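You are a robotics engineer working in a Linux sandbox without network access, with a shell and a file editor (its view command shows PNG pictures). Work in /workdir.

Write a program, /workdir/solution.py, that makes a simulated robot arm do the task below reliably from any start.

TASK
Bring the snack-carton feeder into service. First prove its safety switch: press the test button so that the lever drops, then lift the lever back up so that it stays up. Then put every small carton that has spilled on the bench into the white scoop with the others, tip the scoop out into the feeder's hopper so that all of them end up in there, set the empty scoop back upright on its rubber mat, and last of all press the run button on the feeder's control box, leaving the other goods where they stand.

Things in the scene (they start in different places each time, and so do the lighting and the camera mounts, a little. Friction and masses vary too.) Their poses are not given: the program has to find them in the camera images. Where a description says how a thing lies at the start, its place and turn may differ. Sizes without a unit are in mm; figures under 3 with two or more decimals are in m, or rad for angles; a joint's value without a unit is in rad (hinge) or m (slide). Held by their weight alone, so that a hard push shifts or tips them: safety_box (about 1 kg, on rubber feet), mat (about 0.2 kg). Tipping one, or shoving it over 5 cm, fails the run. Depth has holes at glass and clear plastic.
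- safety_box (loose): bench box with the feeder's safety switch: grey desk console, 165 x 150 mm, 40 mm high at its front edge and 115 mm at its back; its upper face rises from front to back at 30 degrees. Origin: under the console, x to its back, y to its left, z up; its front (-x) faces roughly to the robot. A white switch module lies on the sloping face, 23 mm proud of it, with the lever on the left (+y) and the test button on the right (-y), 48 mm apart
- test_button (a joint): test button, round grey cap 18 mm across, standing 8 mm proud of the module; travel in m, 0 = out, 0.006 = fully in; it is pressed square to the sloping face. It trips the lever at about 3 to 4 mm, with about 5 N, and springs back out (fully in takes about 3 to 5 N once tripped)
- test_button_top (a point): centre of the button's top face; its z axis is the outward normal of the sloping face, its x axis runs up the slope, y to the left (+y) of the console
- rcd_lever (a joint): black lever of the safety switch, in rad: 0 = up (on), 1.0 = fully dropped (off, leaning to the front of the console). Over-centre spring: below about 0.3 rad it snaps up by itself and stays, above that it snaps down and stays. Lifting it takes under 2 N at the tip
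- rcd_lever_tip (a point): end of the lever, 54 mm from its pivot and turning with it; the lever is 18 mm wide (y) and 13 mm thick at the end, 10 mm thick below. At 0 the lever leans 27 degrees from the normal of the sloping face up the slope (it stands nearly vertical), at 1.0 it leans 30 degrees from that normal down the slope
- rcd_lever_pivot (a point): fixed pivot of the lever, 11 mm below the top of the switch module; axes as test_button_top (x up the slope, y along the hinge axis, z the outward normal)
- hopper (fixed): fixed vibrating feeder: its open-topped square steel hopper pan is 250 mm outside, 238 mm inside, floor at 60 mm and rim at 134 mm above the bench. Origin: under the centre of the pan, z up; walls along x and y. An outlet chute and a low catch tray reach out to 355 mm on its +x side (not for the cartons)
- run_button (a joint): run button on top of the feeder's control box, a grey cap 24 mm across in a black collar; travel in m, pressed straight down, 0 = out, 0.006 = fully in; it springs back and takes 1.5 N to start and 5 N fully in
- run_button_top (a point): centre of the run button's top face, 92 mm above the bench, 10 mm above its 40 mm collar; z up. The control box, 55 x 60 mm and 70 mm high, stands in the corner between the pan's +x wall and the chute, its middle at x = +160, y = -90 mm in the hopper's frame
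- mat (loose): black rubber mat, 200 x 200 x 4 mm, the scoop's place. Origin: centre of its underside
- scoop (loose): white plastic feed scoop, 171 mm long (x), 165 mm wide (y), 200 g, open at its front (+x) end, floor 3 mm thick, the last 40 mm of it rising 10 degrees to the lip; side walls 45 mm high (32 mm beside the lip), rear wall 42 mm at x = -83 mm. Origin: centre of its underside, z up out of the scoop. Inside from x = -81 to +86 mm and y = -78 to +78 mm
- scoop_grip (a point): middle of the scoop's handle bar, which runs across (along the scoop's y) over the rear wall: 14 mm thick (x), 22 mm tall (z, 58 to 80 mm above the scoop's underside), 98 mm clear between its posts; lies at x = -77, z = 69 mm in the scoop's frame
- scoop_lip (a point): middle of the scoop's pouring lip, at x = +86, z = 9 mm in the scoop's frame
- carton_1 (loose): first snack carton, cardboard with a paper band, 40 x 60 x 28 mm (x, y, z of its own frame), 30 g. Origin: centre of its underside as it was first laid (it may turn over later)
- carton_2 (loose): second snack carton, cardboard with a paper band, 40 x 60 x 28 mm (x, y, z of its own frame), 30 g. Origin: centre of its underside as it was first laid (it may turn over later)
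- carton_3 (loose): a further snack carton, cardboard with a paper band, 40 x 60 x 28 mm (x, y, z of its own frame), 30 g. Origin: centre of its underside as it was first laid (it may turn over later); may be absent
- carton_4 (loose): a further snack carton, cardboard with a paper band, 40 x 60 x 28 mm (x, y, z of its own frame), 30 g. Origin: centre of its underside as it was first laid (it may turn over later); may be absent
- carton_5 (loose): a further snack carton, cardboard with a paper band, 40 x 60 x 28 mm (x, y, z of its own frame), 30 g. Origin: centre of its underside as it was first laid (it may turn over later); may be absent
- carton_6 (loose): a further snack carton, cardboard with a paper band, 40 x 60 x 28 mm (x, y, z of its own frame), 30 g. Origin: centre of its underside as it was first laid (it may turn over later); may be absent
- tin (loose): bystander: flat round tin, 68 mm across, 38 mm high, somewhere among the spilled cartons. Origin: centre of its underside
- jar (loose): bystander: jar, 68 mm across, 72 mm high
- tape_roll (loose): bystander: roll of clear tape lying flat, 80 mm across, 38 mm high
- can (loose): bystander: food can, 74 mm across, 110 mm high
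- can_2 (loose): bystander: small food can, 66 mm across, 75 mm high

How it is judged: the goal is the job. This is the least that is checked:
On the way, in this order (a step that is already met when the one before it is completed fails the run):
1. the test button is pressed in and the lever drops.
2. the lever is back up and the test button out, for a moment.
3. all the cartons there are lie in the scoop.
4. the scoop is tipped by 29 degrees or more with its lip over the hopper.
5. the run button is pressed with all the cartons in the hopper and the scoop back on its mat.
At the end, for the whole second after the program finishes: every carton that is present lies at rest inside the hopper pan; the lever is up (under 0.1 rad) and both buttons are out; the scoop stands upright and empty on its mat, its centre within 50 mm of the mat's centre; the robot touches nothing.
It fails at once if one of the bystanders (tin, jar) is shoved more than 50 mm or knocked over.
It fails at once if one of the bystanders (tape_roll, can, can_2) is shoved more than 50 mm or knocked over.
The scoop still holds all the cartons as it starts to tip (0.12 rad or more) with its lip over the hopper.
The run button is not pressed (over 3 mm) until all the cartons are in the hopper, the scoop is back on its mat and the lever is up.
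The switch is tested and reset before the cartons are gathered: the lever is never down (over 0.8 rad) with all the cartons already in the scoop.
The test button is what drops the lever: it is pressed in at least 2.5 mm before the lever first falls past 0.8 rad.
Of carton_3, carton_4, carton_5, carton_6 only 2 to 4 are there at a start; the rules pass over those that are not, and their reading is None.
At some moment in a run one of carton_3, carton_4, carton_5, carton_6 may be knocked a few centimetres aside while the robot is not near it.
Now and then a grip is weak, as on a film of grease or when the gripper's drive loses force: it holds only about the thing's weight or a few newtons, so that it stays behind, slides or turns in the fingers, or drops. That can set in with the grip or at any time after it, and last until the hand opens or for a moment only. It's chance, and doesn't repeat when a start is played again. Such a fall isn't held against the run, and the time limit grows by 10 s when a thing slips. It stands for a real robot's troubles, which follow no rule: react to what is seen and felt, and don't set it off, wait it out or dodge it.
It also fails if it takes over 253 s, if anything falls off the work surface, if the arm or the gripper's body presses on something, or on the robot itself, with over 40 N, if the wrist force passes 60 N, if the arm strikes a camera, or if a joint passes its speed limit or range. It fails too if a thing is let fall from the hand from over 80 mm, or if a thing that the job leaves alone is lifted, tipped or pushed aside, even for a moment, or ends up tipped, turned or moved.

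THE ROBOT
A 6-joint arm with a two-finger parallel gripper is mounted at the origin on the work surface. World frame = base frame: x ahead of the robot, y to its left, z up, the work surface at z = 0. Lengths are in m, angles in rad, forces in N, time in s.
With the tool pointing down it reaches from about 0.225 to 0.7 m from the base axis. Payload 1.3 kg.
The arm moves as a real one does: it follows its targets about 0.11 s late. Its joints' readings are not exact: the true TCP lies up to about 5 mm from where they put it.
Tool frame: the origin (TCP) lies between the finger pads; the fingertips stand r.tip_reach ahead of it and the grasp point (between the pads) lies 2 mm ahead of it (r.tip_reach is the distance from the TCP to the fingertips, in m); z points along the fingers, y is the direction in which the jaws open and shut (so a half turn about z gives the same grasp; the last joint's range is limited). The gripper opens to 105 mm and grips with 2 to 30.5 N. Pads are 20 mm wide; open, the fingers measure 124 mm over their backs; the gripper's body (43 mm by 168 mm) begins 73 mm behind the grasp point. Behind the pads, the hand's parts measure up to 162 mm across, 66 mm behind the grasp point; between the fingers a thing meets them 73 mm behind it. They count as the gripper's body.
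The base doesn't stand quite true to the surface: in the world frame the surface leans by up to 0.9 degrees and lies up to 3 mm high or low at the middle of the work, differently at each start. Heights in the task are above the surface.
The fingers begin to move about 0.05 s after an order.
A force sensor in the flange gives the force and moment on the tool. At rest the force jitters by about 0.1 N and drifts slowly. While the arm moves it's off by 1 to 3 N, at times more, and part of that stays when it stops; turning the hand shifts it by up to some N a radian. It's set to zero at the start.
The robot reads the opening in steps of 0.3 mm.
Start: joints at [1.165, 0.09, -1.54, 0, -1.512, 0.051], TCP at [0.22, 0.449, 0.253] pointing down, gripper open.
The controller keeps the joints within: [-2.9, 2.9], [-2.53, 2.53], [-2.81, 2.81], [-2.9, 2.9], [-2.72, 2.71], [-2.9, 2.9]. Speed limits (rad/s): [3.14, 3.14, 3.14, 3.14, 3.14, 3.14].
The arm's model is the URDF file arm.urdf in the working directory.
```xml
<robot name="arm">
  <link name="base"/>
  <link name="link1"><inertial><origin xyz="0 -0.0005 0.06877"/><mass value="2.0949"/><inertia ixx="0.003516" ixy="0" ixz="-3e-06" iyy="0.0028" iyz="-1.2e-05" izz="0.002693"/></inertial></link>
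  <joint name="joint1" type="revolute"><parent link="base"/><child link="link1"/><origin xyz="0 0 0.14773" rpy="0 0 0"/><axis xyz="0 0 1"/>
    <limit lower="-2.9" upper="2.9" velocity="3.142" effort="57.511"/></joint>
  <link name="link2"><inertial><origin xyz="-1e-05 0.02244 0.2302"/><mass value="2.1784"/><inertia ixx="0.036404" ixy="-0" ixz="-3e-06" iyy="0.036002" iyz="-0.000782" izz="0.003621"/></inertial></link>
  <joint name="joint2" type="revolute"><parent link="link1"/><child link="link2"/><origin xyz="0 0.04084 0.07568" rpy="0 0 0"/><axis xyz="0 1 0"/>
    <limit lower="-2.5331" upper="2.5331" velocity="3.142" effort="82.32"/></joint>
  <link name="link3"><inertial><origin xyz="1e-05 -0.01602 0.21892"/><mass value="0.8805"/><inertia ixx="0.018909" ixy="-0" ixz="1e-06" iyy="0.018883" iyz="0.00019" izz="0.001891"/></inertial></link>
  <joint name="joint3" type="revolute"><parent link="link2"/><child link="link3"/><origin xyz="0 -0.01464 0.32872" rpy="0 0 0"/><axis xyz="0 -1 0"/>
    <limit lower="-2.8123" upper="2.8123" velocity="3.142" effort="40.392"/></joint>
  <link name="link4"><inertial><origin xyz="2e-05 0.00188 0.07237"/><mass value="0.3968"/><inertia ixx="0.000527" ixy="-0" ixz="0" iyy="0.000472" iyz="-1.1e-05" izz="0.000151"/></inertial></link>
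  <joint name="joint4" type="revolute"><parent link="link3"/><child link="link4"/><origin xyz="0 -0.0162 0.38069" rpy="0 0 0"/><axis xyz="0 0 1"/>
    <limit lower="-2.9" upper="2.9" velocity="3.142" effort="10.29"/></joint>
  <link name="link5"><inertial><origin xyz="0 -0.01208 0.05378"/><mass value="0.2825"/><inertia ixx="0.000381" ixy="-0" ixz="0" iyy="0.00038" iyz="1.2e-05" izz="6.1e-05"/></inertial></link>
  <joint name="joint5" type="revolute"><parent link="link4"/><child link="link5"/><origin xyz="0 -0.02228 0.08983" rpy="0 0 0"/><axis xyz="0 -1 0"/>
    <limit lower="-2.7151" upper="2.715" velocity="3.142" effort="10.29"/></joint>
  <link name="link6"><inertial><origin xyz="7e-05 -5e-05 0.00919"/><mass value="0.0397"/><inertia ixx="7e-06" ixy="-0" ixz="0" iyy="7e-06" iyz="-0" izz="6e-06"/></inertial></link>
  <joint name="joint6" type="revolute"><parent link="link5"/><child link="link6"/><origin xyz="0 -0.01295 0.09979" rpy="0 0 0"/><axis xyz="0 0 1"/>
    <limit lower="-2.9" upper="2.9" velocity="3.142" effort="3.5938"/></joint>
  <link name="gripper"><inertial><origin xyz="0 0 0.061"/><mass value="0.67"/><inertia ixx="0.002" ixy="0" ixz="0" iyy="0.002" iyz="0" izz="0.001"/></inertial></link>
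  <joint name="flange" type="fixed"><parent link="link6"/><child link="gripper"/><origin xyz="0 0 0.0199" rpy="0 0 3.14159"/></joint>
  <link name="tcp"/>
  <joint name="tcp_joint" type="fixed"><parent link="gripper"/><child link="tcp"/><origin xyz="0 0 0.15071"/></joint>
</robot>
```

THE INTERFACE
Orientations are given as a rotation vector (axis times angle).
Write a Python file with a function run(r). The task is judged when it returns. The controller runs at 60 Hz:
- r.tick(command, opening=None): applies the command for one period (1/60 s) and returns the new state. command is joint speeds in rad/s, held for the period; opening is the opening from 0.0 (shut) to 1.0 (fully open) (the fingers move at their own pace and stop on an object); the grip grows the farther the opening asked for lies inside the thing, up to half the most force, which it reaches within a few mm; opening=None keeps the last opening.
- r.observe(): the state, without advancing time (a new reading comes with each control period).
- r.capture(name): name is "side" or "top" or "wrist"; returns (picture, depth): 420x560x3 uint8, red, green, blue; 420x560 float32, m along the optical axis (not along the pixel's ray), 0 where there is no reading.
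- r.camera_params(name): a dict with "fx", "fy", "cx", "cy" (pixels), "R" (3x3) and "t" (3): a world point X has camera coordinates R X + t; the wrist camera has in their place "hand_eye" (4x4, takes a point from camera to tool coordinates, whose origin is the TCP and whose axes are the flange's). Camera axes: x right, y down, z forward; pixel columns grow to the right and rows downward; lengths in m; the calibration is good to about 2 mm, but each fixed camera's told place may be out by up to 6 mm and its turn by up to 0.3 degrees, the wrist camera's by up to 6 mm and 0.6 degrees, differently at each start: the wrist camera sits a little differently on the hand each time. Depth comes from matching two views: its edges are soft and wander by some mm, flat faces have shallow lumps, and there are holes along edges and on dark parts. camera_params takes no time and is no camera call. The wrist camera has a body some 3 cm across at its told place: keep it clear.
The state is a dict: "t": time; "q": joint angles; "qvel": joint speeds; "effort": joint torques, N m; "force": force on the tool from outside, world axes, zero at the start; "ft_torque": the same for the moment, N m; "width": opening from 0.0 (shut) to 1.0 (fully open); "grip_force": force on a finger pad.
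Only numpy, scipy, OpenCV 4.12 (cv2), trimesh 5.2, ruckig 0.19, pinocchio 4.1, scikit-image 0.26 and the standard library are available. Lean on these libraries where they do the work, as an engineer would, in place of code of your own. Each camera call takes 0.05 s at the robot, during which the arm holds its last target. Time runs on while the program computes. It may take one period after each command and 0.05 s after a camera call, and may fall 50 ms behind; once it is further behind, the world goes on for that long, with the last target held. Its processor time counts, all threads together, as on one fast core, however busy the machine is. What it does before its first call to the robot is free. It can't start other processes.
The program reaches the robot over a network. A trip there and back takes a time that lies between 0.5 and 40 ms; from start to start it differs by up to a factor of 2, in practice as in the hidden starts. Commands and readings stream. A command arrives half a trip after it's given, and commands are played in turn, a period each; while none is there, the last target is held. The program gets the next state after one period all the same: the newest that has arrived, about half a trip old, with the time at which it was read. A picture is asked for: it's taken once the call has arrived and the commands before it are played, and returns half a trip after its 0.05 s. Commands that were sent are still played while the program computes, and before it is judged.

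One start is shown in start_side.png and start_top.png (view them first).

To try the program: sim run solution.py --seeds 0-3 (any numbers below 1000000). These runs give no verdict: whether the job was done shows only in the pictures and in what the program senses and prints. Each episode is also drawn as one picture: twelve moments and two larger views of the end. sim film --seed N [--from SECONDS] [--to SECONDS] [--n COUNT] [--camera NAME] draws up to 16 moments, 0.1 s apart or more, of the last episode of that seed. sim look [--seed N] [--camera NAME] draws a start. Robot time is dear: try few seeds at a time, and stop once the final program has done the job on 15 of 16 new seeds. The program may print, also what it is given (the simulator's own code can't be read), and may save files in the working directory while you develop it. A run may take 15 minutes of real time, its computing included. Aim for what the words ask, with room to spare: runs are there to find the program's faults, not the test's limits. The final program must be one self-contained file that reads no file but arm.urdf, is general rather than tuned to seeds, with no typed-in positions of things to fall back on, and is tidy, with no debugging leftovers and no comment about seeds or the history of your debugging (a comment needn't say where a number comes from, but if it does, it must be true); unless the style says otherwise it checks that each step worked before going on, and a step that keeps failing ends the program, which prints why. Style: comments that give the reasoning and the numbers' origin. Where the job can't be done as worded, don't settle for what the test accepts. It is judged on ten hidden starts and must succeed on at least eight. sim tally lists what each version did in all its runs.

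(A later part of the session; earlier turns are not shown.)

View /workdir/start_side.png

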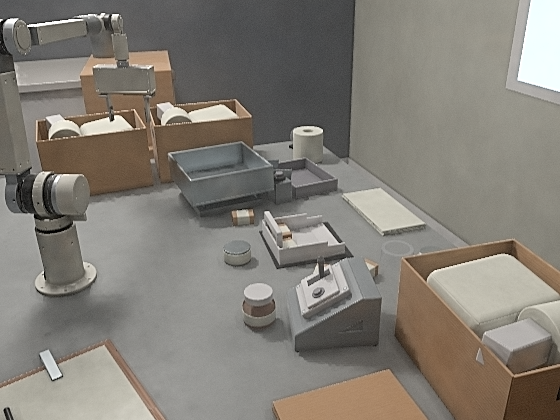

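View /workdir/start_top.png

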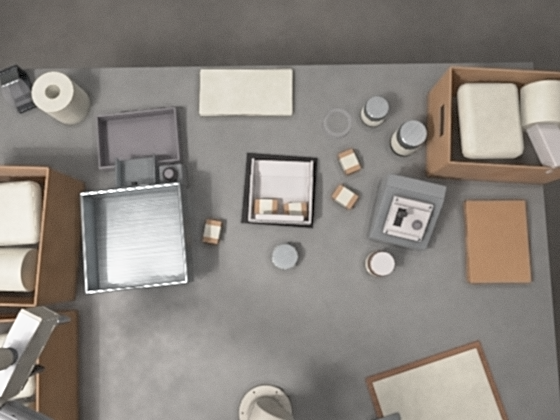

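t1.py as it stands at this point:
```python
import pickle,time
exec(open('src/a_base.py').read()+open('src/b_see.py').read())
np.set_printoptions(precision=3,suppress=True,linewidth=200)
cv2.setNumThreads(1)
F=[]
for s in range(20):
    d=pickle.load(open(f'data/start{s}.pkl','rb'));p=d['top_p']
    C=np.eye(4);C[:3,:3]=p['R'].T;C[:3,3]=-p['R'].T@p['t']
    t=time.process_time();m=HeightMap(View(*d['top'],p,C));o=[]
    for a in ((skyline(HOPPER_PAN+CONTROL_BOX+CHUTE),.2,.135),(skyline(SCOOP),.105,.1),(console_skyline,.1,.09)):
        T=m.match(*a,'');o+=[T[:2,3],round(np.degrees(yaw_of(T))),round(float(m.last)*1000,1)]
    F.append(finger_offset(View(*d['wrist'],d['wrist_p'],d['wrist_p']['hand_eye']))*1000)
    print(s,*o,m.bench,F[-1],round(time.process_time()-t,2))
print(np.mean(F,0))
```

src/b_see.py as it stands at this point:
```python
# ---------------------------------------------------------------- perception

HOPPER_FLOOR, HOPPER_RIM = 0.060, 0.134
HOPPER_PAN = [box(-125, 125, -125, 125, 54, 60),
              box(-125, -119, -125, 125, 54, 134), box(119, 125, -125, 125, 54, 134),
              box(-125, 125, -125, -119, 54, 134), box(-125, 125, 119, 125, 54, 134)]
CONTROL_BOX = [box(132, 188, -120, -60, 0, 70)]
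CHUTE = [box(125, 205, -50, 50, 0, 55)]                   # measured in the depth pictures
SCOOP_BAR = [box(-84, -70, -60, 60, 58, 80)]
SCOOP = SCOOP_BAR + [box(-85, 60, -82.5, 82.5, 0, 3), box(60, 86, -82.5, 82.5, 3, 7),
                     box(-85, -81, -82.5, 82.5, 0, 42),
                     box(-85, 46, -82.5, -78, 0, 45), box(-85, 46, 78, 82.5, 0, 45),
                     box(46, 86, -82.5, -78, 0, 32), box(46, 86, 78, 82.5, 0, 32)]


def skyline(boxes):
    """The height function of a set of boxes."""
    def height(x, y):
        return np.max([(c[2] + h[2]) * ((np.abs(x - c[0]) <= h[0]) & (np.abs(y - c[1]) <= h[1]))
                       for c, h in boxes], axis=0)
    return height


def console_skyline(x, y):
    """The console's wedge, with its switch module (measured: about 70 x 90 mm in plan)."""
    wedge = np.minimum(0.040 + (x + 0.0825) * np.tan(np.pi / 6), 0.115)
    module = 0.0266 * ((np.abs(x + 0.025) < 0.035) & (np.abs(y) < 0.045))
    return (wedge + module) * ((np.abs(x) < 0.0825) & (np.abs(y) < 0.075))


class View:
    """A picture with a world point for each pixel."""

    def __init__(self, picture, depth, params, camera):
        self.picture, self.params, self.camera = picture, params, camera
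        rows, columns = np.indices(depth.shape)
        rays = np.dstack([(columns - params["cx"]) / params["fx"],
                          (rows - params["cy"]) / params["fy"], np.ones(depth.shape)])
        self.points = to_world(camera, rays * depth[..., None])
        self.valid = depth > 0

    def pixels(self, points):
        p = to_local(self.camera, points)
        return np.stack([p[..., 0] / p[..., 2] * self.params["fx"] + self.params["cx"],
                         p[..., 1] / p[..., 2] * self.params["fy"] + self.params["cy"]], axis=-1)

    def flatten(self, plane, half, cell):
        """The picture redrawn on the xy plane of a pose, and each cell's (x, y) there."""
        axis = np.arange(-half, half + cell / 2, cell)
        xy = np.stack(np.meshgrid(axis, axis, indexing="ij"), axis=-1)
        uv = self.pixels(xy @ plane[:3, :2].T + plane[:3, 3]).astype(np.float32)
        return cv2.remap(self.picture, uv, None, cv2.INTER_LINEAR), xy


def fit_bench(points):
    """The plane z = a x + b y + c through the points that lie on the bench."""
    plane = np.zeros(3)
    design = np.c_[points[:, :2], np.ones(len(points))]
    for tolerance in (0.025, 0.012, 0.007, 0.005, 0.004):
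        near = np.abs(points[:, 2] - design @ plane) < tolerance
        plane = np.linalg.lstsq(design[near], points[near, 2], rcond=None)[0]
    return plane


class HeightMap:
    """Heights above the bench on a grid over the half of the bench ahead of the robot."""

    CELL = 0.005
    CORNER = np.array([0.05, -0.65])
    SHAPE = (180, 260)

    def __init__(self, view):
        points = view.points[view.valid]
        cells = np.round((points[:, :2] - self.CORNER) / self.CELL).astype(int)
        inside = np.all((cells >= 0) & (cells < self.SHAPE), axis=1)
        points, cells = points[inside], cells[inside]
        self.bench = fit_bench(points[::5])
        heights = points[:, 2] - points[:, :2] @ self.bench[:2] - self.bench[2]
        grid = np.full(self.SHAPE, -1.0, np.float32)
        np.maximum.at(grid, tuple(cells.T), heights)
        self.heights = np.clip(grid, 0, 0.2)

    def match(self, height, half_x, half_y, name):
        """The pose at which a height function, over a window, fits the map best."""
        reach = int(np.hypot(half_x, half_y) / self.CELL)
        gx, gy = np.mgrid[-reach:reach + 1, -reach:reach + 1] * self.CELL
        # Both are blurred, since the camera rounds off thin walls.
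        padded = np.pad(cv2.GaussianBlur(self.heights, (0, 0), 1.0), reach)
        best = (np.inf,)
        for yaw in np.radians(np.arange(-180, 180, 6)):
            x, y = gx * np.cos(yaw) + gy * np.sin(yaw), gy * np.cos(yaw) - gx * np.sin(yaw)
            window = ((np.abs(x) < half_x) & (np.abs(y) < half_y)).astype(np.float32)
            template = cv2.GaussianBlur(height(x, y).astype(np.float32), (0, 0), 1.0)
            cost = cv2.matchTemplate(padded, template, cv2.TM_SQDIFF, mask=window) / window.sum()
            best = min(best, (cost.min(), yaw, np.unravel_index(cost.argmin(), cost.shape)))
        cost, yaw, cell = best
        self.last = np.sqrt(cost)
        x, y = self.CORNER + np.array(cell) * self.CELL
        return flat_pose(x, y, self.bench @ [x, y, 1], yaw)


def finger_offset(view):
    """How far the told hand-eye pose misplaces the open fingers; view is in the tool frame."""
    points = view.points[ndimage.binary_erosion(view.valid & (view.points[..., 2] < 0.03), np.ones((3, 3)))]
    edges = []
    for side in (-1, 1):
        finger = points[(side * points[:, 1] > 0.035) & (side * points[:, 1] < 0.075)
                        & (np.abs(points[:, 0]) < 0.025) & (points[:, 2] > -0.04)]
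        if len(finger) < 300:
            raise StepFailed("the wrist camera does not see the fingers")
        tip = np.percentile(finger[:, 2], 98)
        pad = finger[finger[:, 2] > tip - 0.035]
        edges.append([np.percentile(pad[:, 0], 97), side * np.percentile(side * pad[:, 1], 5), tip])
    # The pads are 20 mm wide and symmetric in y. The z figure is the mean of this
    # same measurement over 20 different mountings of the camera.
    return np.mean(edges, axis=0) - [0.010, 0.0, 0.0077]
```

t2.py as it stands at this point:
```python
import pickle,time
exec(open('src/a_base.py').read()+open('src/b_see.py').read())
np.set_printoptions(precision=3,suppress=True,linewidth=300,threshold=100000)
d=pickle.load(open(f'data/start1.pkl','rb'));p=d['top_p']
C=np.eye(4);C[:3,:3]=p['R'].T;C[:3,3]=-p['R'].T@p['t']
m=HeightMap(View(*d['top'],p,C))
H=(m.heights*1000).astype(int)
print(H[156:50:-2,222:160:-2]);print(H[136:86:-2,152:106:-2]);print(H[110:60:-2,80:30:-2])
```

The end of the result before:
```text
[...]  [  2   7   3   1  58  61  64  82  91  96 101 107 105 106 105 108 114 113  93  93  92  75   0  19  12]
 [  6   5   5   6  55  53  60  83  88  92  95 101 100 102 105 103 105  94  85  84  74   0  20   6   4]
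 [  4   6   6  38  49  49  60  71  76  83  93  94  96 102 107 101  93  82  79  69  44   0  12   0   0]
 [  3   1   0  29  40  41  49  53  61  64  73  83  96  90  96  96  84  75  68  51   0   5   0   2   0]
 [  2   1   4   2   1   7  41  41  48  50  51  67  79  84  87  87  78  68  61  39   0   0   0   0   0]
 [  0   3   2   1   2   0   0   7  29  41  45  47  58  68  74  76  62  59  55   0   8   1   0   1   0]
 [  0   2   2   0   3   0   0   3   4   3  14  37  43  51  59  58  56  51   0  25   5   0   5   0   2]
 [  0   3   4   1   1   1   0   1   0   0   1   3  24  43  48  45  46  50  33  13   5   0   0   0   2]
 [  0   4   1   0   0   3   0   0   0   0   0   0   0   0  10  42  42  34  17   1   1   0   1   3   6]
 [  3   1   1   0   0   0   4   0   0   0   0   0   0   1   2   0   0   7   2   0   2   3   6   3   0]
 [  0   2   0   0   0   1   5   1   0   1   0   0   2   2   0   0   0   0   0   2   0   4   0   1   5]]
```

```bash
cd /workdir; python - <<'E'
s=open('src/b_see.py').read()
a=s.index('def skyline(');b=s.index('class View')
s=s[:a].rstrip()+'''

# How things look from above: patches (x0, x1, y0, y1, height) in mm, of equal weight.
# The scoop's thin walls are left out, since the top camera's depth smooths them away.
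HOPPER_PATCHES = [(-90, 90, -90, 90, 60), (-122, -122, -100, 100, 125), (122, 122, -100, 100, 125),
                  (-100, 100, -122, -122, 125), (-100, 100, 122, 122, 125), (150, 170, -100, -80, 86),
                  (150, 195, -30, 30, 54), (245, 325, -70, 70, 4)]      # chute and tray, as measured
SCOOP_PATCHES = [(-77, -77, -48, 0, 80), (-77, -77, 0, 48, 80), (-102, -102, -60, 60, 3),
                 (75, 85, -55, 55, 11), (-55, 60, -55, 55, 20)]
CONSOLE_PATCHES = [(55, 70, -60, 60, 113), (-72, -72, -60, 60, 46), (-100, -100, -60, 60, 0),
                   (0, 0, 58, 64, 88), (0, 0, -64, -58, 88), (-60, 60, 92, 92, 0), (-25, -25, -30, 30, 100)]


'''+s[b:]
s=s.replace('''CHUTE = [box(125, 205, -50, 50, 0, 55)]                   # measured in the depth pictures
''','')
a=s.index("        grid = np.full(self.SHAPE");b=s.index('def finger_offset')
s=s[:a]+'''        grid = np.full(self.SHAPE, -np.inf, np.float32)
        np.maximum.at(grid, tuple(cells.T), heights)
        nearest = ndimage.distance_transform_edt(np.isinf(grid), return_distances=False, return_indices=True)
        self.heights = grid[tuple(nearest)]

    def match(self, patches, name):
        """The pose at which the patches fit the map best."""
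        pad, (rows, columns) = 70, self.SHAPE
        padded = np.pad(self.heights, pad)
        # A miss costs at most 30 mm, so a neighbour or a hidden corner does little harm.
        misses = [np.minimum(np.abs(padded - p[4] / 1000), 0.03) for p in patches]
        probes = [np.unique([(x, y, 0) for x in np.linspace(*p[0:2], 4) for y in np.linspace(*p[2:4], 4)],
                            axis=0) / 1000 for p in patches]
        best = (np.inf,)
        for yaw in np.radians(np.arange(-180, 180, 3)):
            cost = np.zeros(self.SHAPE, np.float32)
            for miss, points in zip(misses, probes):
                cells = np.round(to_world(turn("z", yaw), points) / self.CELL).astype(int) + pad
                cost += sum(miss[i:i + rows, j:j + columns] for i, j, _ in cells) / len(cells)
            best = min(best, (cost.min() / len(patches), yaw, np.unravel_index(cost.argmin(), cost.shape)))
        cost, yaw, cell = best
        self.last = cost
        if cost > 0.012:
            raise StepFailed(f"the top camera does not find the {name}")
        x, y = self.CORNER + np.array(cell) * self.CELL
        return flat_pose(x, y, self.bench @ [x, y, 1], yaw)


'''+s[b:]
open('src/b_see.py','w').write(s)
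t=open('t1.py').read()
import re
t=re.sub(r'for a in .*','for a in ((HOPPER_PATCHES,),(SCOOP_PATCHES,),(CONSOLE_PATCHES,)):',t)
open('t1.py','w').write(t)
E
python t1.py
```

```text
0 [0.41  0.355] 3 4.5 [0.61 0.03] -9 4.3 [ 0.505 -0.425] -15 2.2 [-0.001  0.009  0.006] [-1.352  1.998 -1.221] 0.33
1 [0.435 0.36 ] -3 3.5 [0.62  0.075] 3 4.4 [ 0.475 -0.38 ] -24 2.0 [-0.014  0.005  0.004] [-0.897 -3.963 -0.339] 0.3
2 [0.445 0.35 ] -6 3.5 [0.57 0.03] -9 3.7 [ 0.37  -0.325] -30 2.4 [ 0.006  0.011 -0.004] [-3.306  0.921  1.906] 0.31
3 [0.37 0.26] 6 3.3 [ 0.605 -0.07 ] -21 4.1 [ 0.395 -0.415] -24 2.8 [ 0.014  0.    -0.005] [ 1.48   0.355 -0.768] 0.31
4 [0.425 0.34 ] -6 3.8 [0.605 0.065] -3 3.7 [ 0.455 -0.38 ] -30 2.0 [-0.011 -0.003  0.005] [2.377 0.278 5.148] 0.31
5 [0.35  0.305] -9 5.0 [0.515 0.03 ] -3 3.8 [ 0.505 -0.31 ] -21 2.4 [-0.001  0.013 -0.003] [5.075 1.599 3.621] 0.3
6 [0.475 0.31 ] 6 4.5 [0.565 0.01 ] 3 3.9 [ 0.395 -0.385] -30 1.9 [-0.01  -0.002  0.009] [ 1.087  2.01  -2.999] 0.31
7 [0.475 0.305] 6 4.5 [0.61  0.005] -12 4.0 [ 0.5 -0.4] -24 2.1 [ 0.011  0.011 -0.002] [ 1.219 -1.557 -0.209] 0.32
8 [0.375 0.34 ] -3 5.1 [0.56 0.01] -9 4.1 [ 0.45  -0.285] -9 2.3 [-0.005 -0.001  0.002] [-0.503 -2.052 -0.142] 0.3
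9 [0.455 0.32 ] 3 4.4 [ 0.545 -0.02 ] 3 4.1 [ 0.365 -0.335] -30 1.9 [-0.009 -0.006  0.008] [ 1.164  2.509 -0.599] 0.31
10 [0.505 0.34 ] -6 4.0 [0.59 0.01] 9 3.7 [ 0.51  -0.405] -21 2.6 [-0.012  0.009  0.004] [-2.228 -3.573  3.069] 0.31
11 [0.425 0.27 ] -6 3.1 [0.63  0.005] 3 3.9 [ 0.445 -0.405] -36 2.7 [ 0.003 -0.006 -0.005] [-3.353  1.697  2.109] 0.33
12 [0.43  0.315] -6 4.2 [ 0.62 -0.08] -3 3.6 [ 0.345 -0.36 ] -45 2.1 [ 0.012 -0.004 -0.001] [ 3.216 -0.297 -2.891] 0.32
13 [0.455 0.335] -9 3.8 [0.625 0.04 ] 6 4.4 [ 0.515 -0.39 ] -24 2.2 [-0.005  0.004  0.002] [ 1.224  2.946 -1.613] 0.32
14 [0.45 0.35] -6 3.3 [0.615 0.07 ] -3 4.2 [ 0.5   -0.405] -18 2.1 [ 0.007 -0.006  0.002] [-1.394  1.582  0.253] 0.31
15 [0.42  0.335] -6 3.5 [0.63  0.005] -6 3.7 [ 0.48  -0.395] -36 2.3 [-0.     0.014 -0.002] [ 2.079 -5.135 -1.782] 0.32
16 [0.385 0.335] 6 5.4 [ 0.51  -0.065] -9 4.0 [ 0.435 -0.42 ] -36 2.4 [-0.002 -0.01   0.005] [-1.632 -0.937 -2.678] 0.31
17 [0.365 0.325] 0 6.4 [0.62 0.02] -9 4.1 [ 0.4  -0.35] -15 2.4 [0.001 0.014 0.002] [ 4.552 -0.98  -2.512] 0.31
18 [0.445 0.34 ] 3 5.1 [ 0.59 -0.08] -9 4.0 [ 0.37  -0.325] -30 2.8 [ 0.013  0.005 -0.015] [-2.024  0.949 -2.704] 0.32
19 [0.445 0.35 ] 0 4.9 [0.625 0.07 ] 12 3.6 [ 0.47  -0.365] -15 1.8 [ 0.009  0.009 -0.009] [-0.131 -2.996  0.393] 0.32
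[ 0.333 -0.232 -0.198]
```

```bash
cd /workdir; cat src/a_base.py src/b_see.py > probe1.py; cat >> probe1.py <<'E'
import pickle
def run(r):
    np.set_printoptions(precision=4,suppress=True,linewidth=200)
    arm=Arm(r);p=r.camera_params('top');C=np.eye(4);C[:3,:3]=p['R'].T;C[:3,3]=-p['R'].T@p['t']
    m=HeightMap(View(*r.capture('top'),p,C));w=r.camera_params('wrist')
    he=shift(*-finger_offset(View(*r.capture('wrist'),w,w['hand_eye'])))@w['hand_eye']
    H,S,B=[m.match(a,'') for a in (HOPPER_PATCHES,SCOOP_PATCHES,CONSOLE_PATCHES)]
    out=dict(H=H,S=S,B=B,bench=m.bench)
    def look(n,T):
        arm.travel(T);t=arm.state['t'];arm.settle()
        print(n,t,arm.state['t']-t,arm.state['q']-arm.target,(arm.pose-arm.goal)[:3,3],arm.state['force'])
        out[n]=(*r.capture('wrist'),w,arm.pose@he)
    look('hopper',H@shift(.02,0,.27)@DOWN)
    look('run',H@shift(.16,-.09,.2)@DOWN)
    look('scoop',S@shift(0,0,.17)@DOWN)
    look('scoop2',S@shift(-.02,0,.16)@turn('z',-np.pi/2)@DOWN)
    look('scoop3',S@shift(-.02,0,.16)@turn('z',np.pi/2)@DOWN)
    look('carton',flat_pose(.55,-.2,.16,0)@DOWN)
    look('box',B@shift(-.03,0,.098)@turn('y',-np.pi/6)@shift(z=.1)@DOWN)
    pickle.dump(out,open(f"data/w_{int(abs(p['t'][0])*1e6)}.pkl",'wb'))
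E
sim run probe1.py --seeds 0-3; python - <<'E'
import pickle,cv2,numpy as np,os
for s,k in enumerate([46331,24460,58483,35234]): os.rename(f'data/w_{k}.pkl',f'data/w{s}.pkl')
exec(open('src/a_base.py').read()+open('src/b_see.py').read())
d=pickle.load(open('data/w0.pkl','rb'));e=pickle.load(open('data/w3.pkl','rb'));o=[]
for n in ['hopper','run','scoop2','carton','box']:
    v=View(*d[n]);h=cv2.applyColorMap(np.clip((v.points[...,2]+.01)/.16*255,0,255).astype('u1'),cv2.COLORMAP_TURBO);h[~v.valid]=0
    o.append(np.hstack([v.picture[...,::-1],h,e[n][0][...,::-1]]))
cv2.imwrite('m.png',np.vstack(o))
E
```

View /workdir/m.png

```text
seed 0: ran (15.1 s, 0.28 s of it while the program computed)
  peaks (forces smoothed over 0.04 s; joint_speed as a share of its limit): {'wrist_N': 1.81, 'joint_speed': 0.73}
  printed:
    hopper 1.175 0.4333 [ 0.0005 -0.0017  0.0001  0.0001  0.0001 -0.0001] [-0.0002  0.0002  0.001 ] [ 6.4427 -5.0158 -0.0231]
    run 2.275 0.2166999999999999 [-0.0003  0.0006  0.0001 -0.0004 -0.0008  0.0008] [-0.0001 -0.0004 -0.0003] [ 6.1767 -5.9867 -0.7886]
    scoop 3.6417 0.39999999999999947 [ 0.0007 -0.0019  0.0002 -0.0004  0.      0.    ] [0.0001 0.0003 0.0012] [ 6.5677 -6.6898  0.2343]
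    scoop2 6.0917 0.21659999999999968 [-0.0001 -0.0025 -0.0006 -0.0001 -0.0002 -0.0001] [-0.0001 -0.0001  0.0012] [ -0.8973 -17.0096  -0.4193]
    scoop3 9.6583 0.1999999999999993 [ 0.     -0.0027  0.0001 -0.0001 -0.0005  0.    ] [ 0.0001 -0.      0.0017] [-3.1964  0.1944  0.2197]
    carton 11.575 0.20000000000000107 [ 0.0005 -0.0022 -0.0008 -0.0001 -0.0003 -0.0001] [-0.0001  0.0003  0.0009] [ 7.0902 -6.1038  0.1129]
    box 13.375 0.3666999999999998 [-0.0005 -0.0018  0.0005 -0.0001 -0.0001  0.0001] [-0.0001 -0.0004  0.0013] [ 6.6541 -8.3941  4.1791]
seed 1: ran (15.02 s, 0.3 s of it while the program computed)
  peaks (forces smoothed over 0.04 s; joint_speed as a share of its limit): {'wrist_N': 1.82, 'joint_speed': 0.73}
  printed:
    hopper 1.2167 0.4333 [ 0.0004 -0.0019  0.0012  0.0001  0.0002 -0.0001] [0.0001 0.0004 0.0017] [-6.276   0.2778  0.5108]
    run 2.3167 0.23329999999999984 [-0.0002  0.0005  0.0024 -0.0004 -0.0007  0.0006] [0.0006 0.     0.0008] [-6.7874  0.2334 -0.2997]
    scoop 3.6333 0.2333999999999996 [ 0.001  -0.0029  0.0018 -0.0004 -0.     -0.    ] [0.0007 0.0006 0.0027] [-5.9695  0.5087 -0.5618]
    scoop2 5.9833 0.21670000000000034 [-0.0001 -0.0023  0.0013 -0.0001 -0.0002 -0.0001] [ 0.0006 -0.      0.002 ] [-9.1305  7.8099  0.2627]
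    scoop3 9.6167 0.20000000000000107 [-0.     -0.0024  0.0023 -0.0001 -0.0005  0.    ] [0.0009 0.0001 0.0025] [1.2518 2.743  0.6259]
    carton 11.6333 0.1999999999999993 [ 0.0005 -0.0022  0.0012  0.0003 -0.0003 -0.0001] [0.0006 0.0002 0.0018] [-6.1609 -0.4312  0.1019]
    box 13.475 0.20000000000000107 [-0.0002 -0.0023  0.0024 -0.0003 -0.0002  0.0002] [ 0.0006 -0.0008  0.0026] [-9.4423  1.827  -1.7859]
seed 2: ran (15.29 s, 0.3 s of it while the program computed)
  peaks (forces smoothed over 0.04 s; joint_speed as a share of its limit): {'wrist_N': 1.81, 'joint_speed': 0.73}
  printed:
    hopper 1.2333 0.25 [ 0.0003 -0.0025 -0.0001  0.0001  0.0004 -0.0005] [-0.0002  0.0002  0.0014] [-1.7599 -1.6476 -0.3521]
    run 2.15 0.25 [ 0.0001  0.0003  0.0003 -0.0002 -0.0006  0.0005] [-0.0001 -0.0001 -0.0001] [-2.2689 -1.2289  0.514 ]
    scoop 3.5167 0.19999999999999973 [ 0.0009 -0.0025 -0.0002 -0.0002 -0.0001 -0.    ] [0.     0.0004 0.0013] [-2.4738 -1.9098  0.2639]
    scoop2 5.8167 0.21659999999999968 [-0.0001 -0.002  -0.0009 -0.0002 -0.0002 -0.0001] [-0.0003 -0.0001  0.0007] [-4.1424  1.7295  0.4112]
    scoop3 9.4333 0.20000000000000107 [ 0.     -0.0021 -0.0002 -0.0001 -0.0005  0.    ] [-0.     -0.      0.0011] [-0.1383  0.1946  0.6763]
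    carton 11.3833 0.1999999999999993 [ 0.0005  0.0001  0.0001  0.0001 -0.0005 -0.0001] [ 0.      0.0004 -0.    ] [-1.5873 -1.6651 -1.0016]
    box 13.7 0.23329999999999984 [ 0.0001 -0.0023 -0.0002 -0.0002 -0.0001  0.0001] [ 0.     -0.      0.0008] [-2.4262 -1.3377 -0.438 ]
seed 3: ran (15.23 s, 0.28 s of it while the program computed)
  peaks (forces smoothed over 0.04 s; joint_speed as a share of its limit): {'wrist_N': 1.58, 'joint_speed': 0.73}
  printed:
    hopper 1.2417 0.2165999999999999 [ 0.0007 -0.      0.0031  0.0001  0.0004 -0.0004] [0.0006 0.0009 0.0015] [ 0.5188 -1.788  -0.5607]
    run 2.2083 0.5 [ 0.0003 -0.0017  0.0016  0.0001 -0.0002  0.0001] [0.0004 0.0004 0.0017] [-0.3369 -2.0648 -1.199 ]
    scoop 3.925 0.20000000000000018 [-0.0002  0.0001  0.0029 -0.0005 -0.0004 -0.0002] [ 0.0009 -0.0003  0.0013] [-0.5145 -2.8515 -0.0027]
    scoop2 6.1917 0.20000000000000018 [-0.     -0.0024  0.0013 -0.0002 -0.0003  0.    ] [ 0.0005 -0.0001  0.002 ] [-2.1101 -2.6929 -0.5982]
    scoop3 9.7583 0.21669999999999945 [-0.     -0.0025  0.0019  0.     -0.0004  0.    ] [ 0.0007 -0.0001  0.0023] [-0.5215 -0.074  -0.2729]
    carton 11.6917 0.1999999999999993 [ 0.0003 -0.0022  0.0013  0.     -0.0004 -0.0001] [0.0006 0.     0.0019] [ 0.4819 -1.8976 -1.0172]
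    box 13.5917 0.28330000000000055 [-0.0002 -0.0021  0.0026 -0.0002 -0.0001  0.0001] [ 0.0005 -0.0009  0.0025] [-0.4976 -2.7892  0.1544]
seed 0 drawn, picture: /workdir/pics/film_28_0.png
seed 1 drawn, picture: /workdir/pics/film_28_1.png
seed 2 drawn, picture: /workdir/pics/film_28_2.png
seed 3 drawn, picture: /workdir/pics/film_28_3.png
4 run
```

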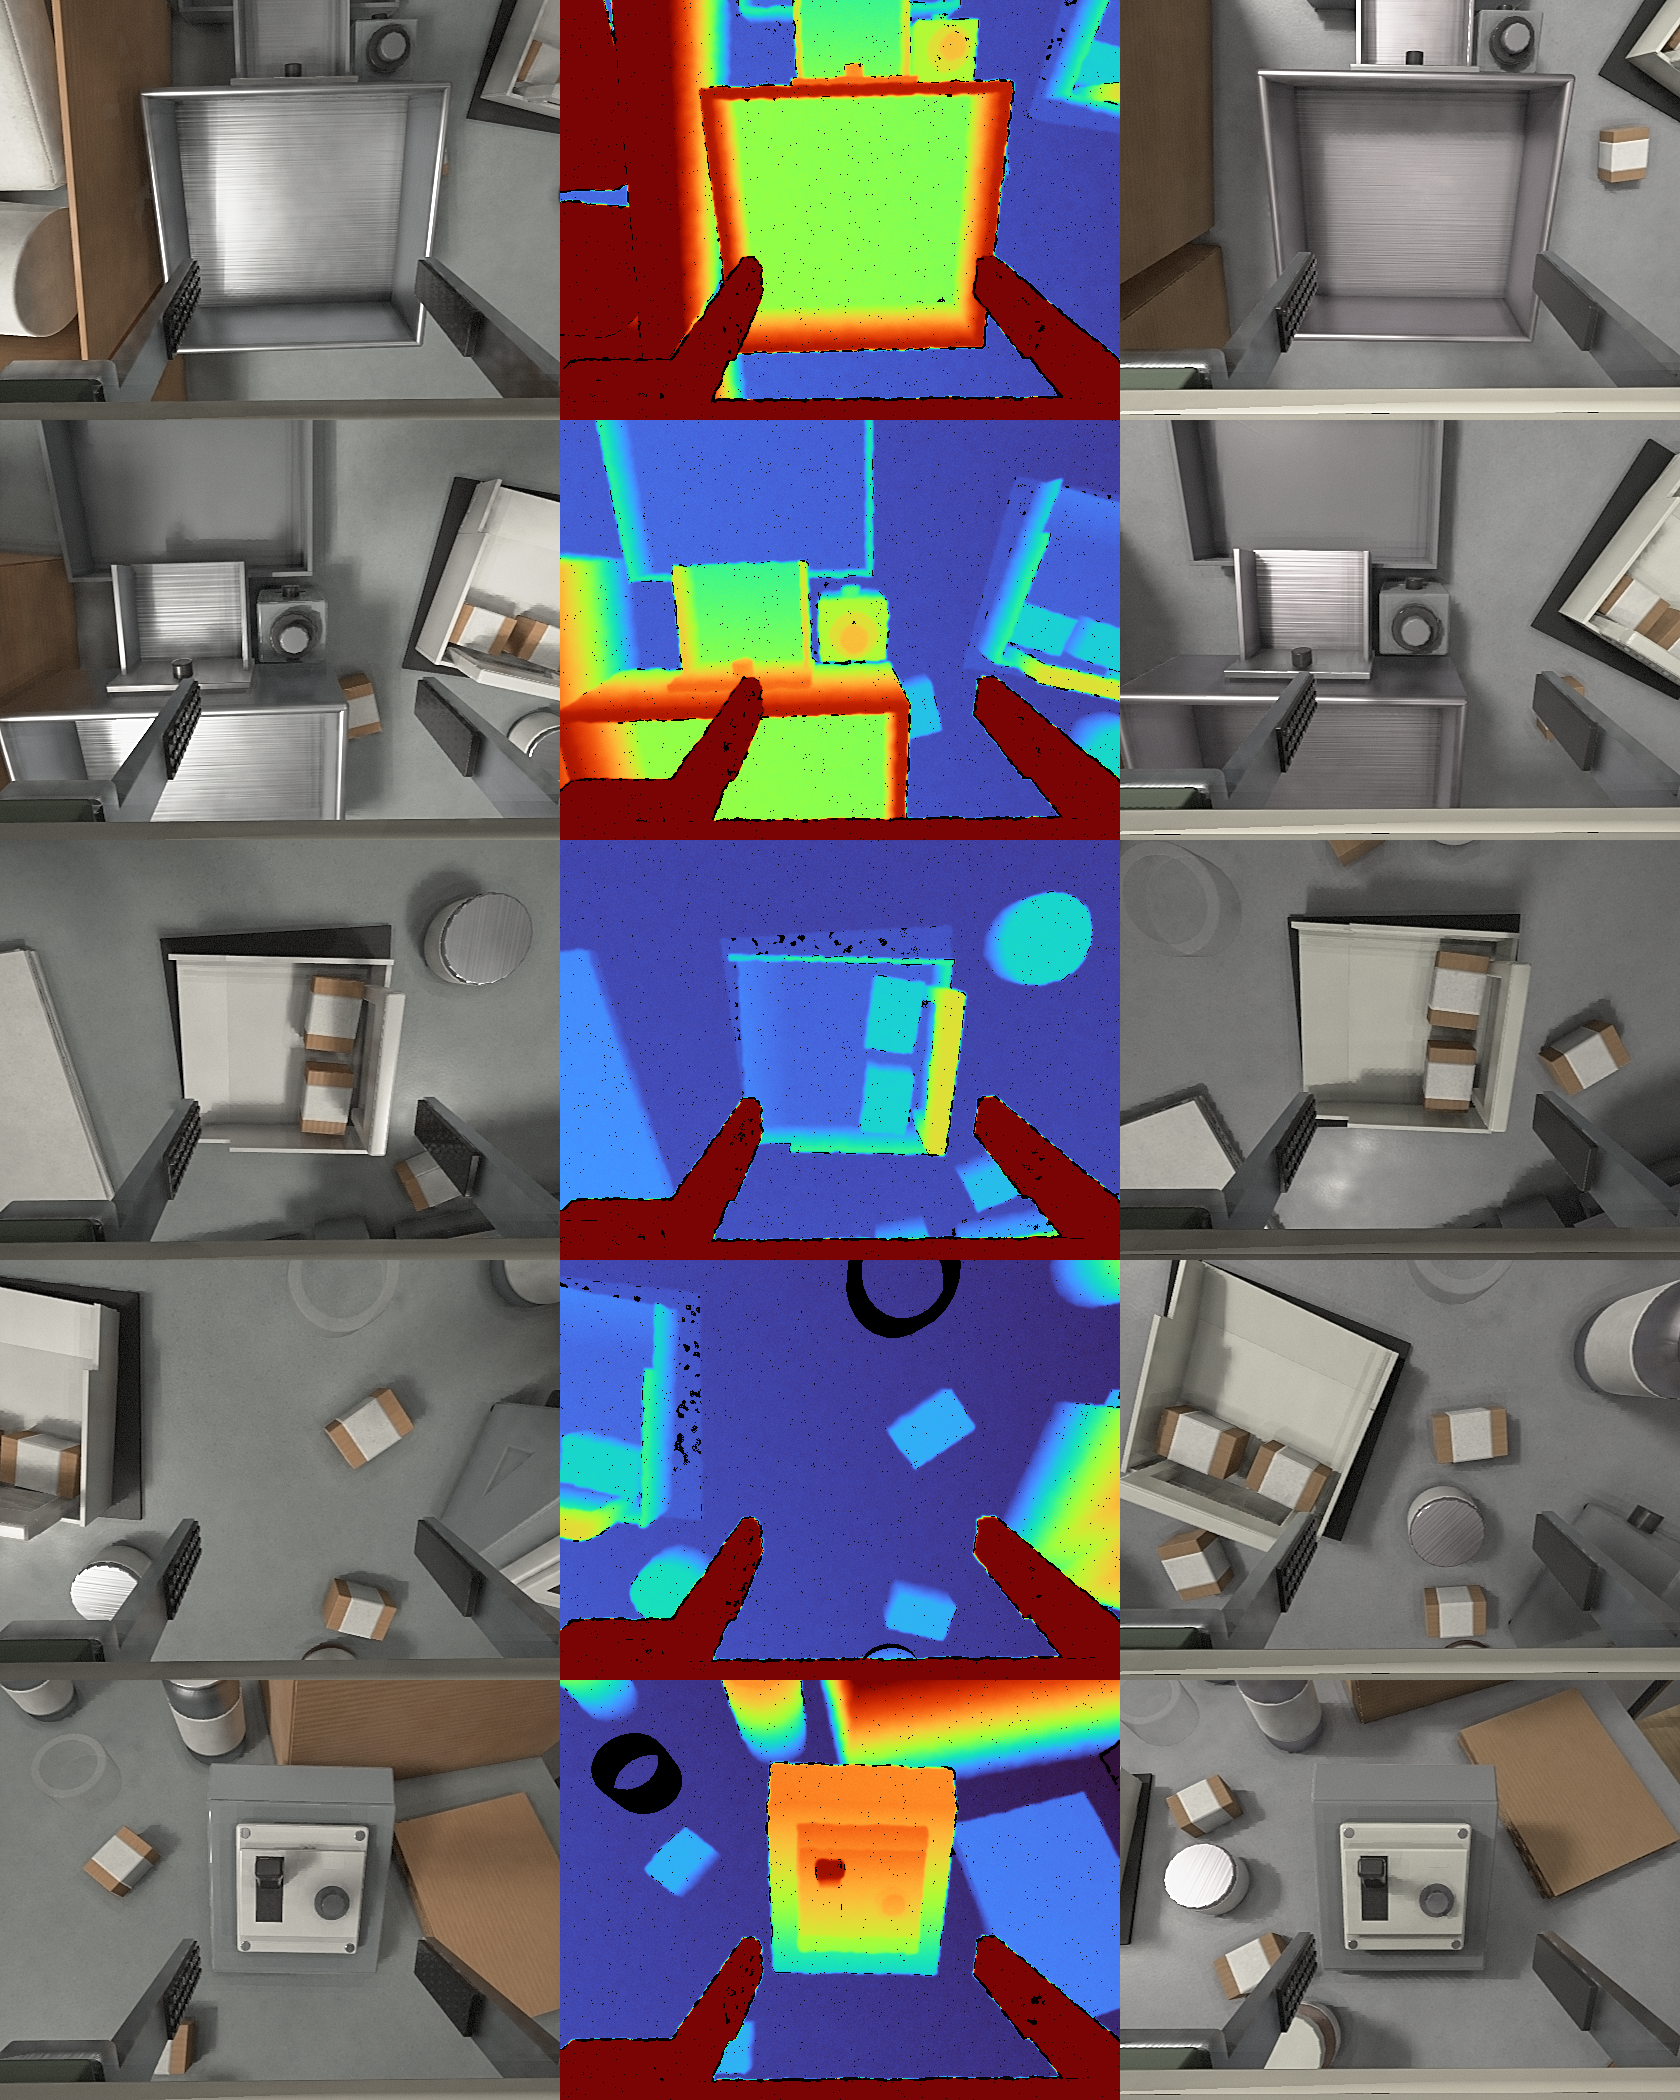

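```bash
cd /workdir; cat > t3.py <<'E'
import pickle
exec(open('src/a_base.py').read()+open('src/b_see.py').read())
np.set_printoptions(precision=4,suppress=True)
def plot(Q,a,b,H=300,oy=200):
    J=np.zeros((H,800,3),'u1');J[oy%40::40,:,2]=110;J[:,::40,2]=110;J[oy,:,1]=255;J[:,400,1]=255
    u=(400+Q[:,a]*4000).astype(int);v=(oy-Q[:,b]*4000).astype(int);k=(u>=0)&(u<800)&(v>=0)&(v<H);J[v[k],u[k]]=255
    return J
rows=[]
for s in (0,1):
    d=pickle.load(open(f'data/w{s}.pkl','rb'))
    F=d['B']@shift(-.03,0,.098)@turn('y',-np.pi/6);v=View(*d['box'])
    Q=to_local(F,v.points[v.valid]);Q=Q[(abs(Q[:,1])<.08)&(Q[:,2]<.06)&(Q[:,2]>-.04)&(abs(Q[:,0])<.1)]
    rows.append(np.hstack([plot(Q,0,2,360),plot(Q,1,2,360)]))
    if s==0:
        im,_=v.flatten(F,.1,.00025);im=im[:800,:800,::-1].transpose(1,0,2)[::-1].copy();im[::40,:,2]=200;im[:,::40,2]=200
        rows.append(np.hstack([im[160:640],plot(Q[(Q[:,2]>-.006)&~((Q[:,2]>.002)&(Q[:,2]<.02))],0,1,480,240)]))
Q=np.vstack([to_local(d['S'],v.points[v.valid]) for v in [View(*d[n]) for n in ('scoop2','scoop3')]]);Q=Q[(abs(Q[:,:2]).max(1)<.1)&(Q[:,2]<.1)]
rows.append(np.hstack([plot(Q,0,2,400,380),plot(Q,1,2,400,380)]))
cv2.imwrite('m.png',np.vstack(rows))
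for s in range(4):
    d=pickle.load(open(f'data/w{s}.pkl','rb'))
    print('top',d['bench'],d['S'][:3,3])
    for n in ('scoop','scoop2','scoop3'):
        v=View(*d[n]);P=v.points[v.valid];b=fit_bench(P[::7]);Q=to_local(d['S'],P)
        B=Q[(abs(Q[:,:2]).max(1)<.1)&(Q[:,2]<.1)&(Q[:,2]>.07)];z=np.median(B[:,2]);B=B[B[:,2]>z-.002]
        print(n,b,b@[*d['S'][:2,3],1],np.percentile(B,[2,98],axis=0).mean(0),np.diff(np.percentile(B,[2,98],axis=0),axis=0))
E
python t3.py
```

View /workdir/m.png

```text
top [-0.0007  0.0094  0.0059] [0.61   0.03   0.0058]
scoop [-0.0056  0.0155  0.0049] 0.00200317002539769 [-0.0807  0.0097  0.0798] [[0.0135 0.1149 0.0042]]
scoop2 [ 0.0054  0.0074 -0.0013] 0.0022166037187690054 [-0.0799  0.0078  0.079 ] [[0.0127 0.1141 0.0035]]
scoop3 [-0.0126  0.0051  0.0094] 0.0018090413629493797 [-0.0807  0.0091  0.0801] [[0.0125 0.1145 0.0034]]
top [-0.014   0.0047  0.0044] [ 0.62    0.075  -0.0039]
scoop [-0.0178  0.0049  0.0073] -0.0033837860722111743 [-0.0739 -0.015   0.0842] [[0.0189 0.1155 0.0042]]
scoop2 [-0.0122  0.0014  0.0037] -0.003779833353403059 [-0.0742 -0.0158  0.0843] [[0.0186 0.1139 0.0034]]
scoop3 [-0.0172 -0.0061  0.0073] -0.0038545870515576796 [-0.0737 -0.0146  0.0847] [[0.0186 0.1151 0.0035]]
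top [ 0.0057  0.0111 -0.0044] [ 0.57    0.03   -0.0008]
scoop [-0.0012  0.0073 -0.0018] -0.002284204954234079 [-0.0815  0.008   0.0816] [[0.014  0.1148 0.0041]]
scoop2 [-0.0049  0.0097 -0.0002] -0.0027112974000989376 [-0.0819  0.0078  0.0822] [[0.0137 0.1149 0.0037]]
scoop3 [ 0.0034  0.0072 -0.0048] -0.0025937253777955373 [-0.081   0.0101  0.0818] [[0.0131 0.1153 0.0035]]
top [ 0.0138  0.0004 -0.0052] [ 0.605  -0.07    0.0031]
scoop [ 0.009   0.0096 -0.0087] -0.003932147099847833 [-0.0833 -0.0058  0.076 ] [[0.0146 0.1152 0.0039]]
scoop2 [ 0.0171  0.0042 -0.0139] -0.0038894710643677874 [-0.0827 -0.0065  0.0756] [[0.0154 0.1146 0.0036]]
scoop3 [ 0.0054  0.0014 -0.0072] -0.003994999260011706 [-0.0834 -0.0057  0.0765] [[0.0149 0.1155 0.0035]]
```

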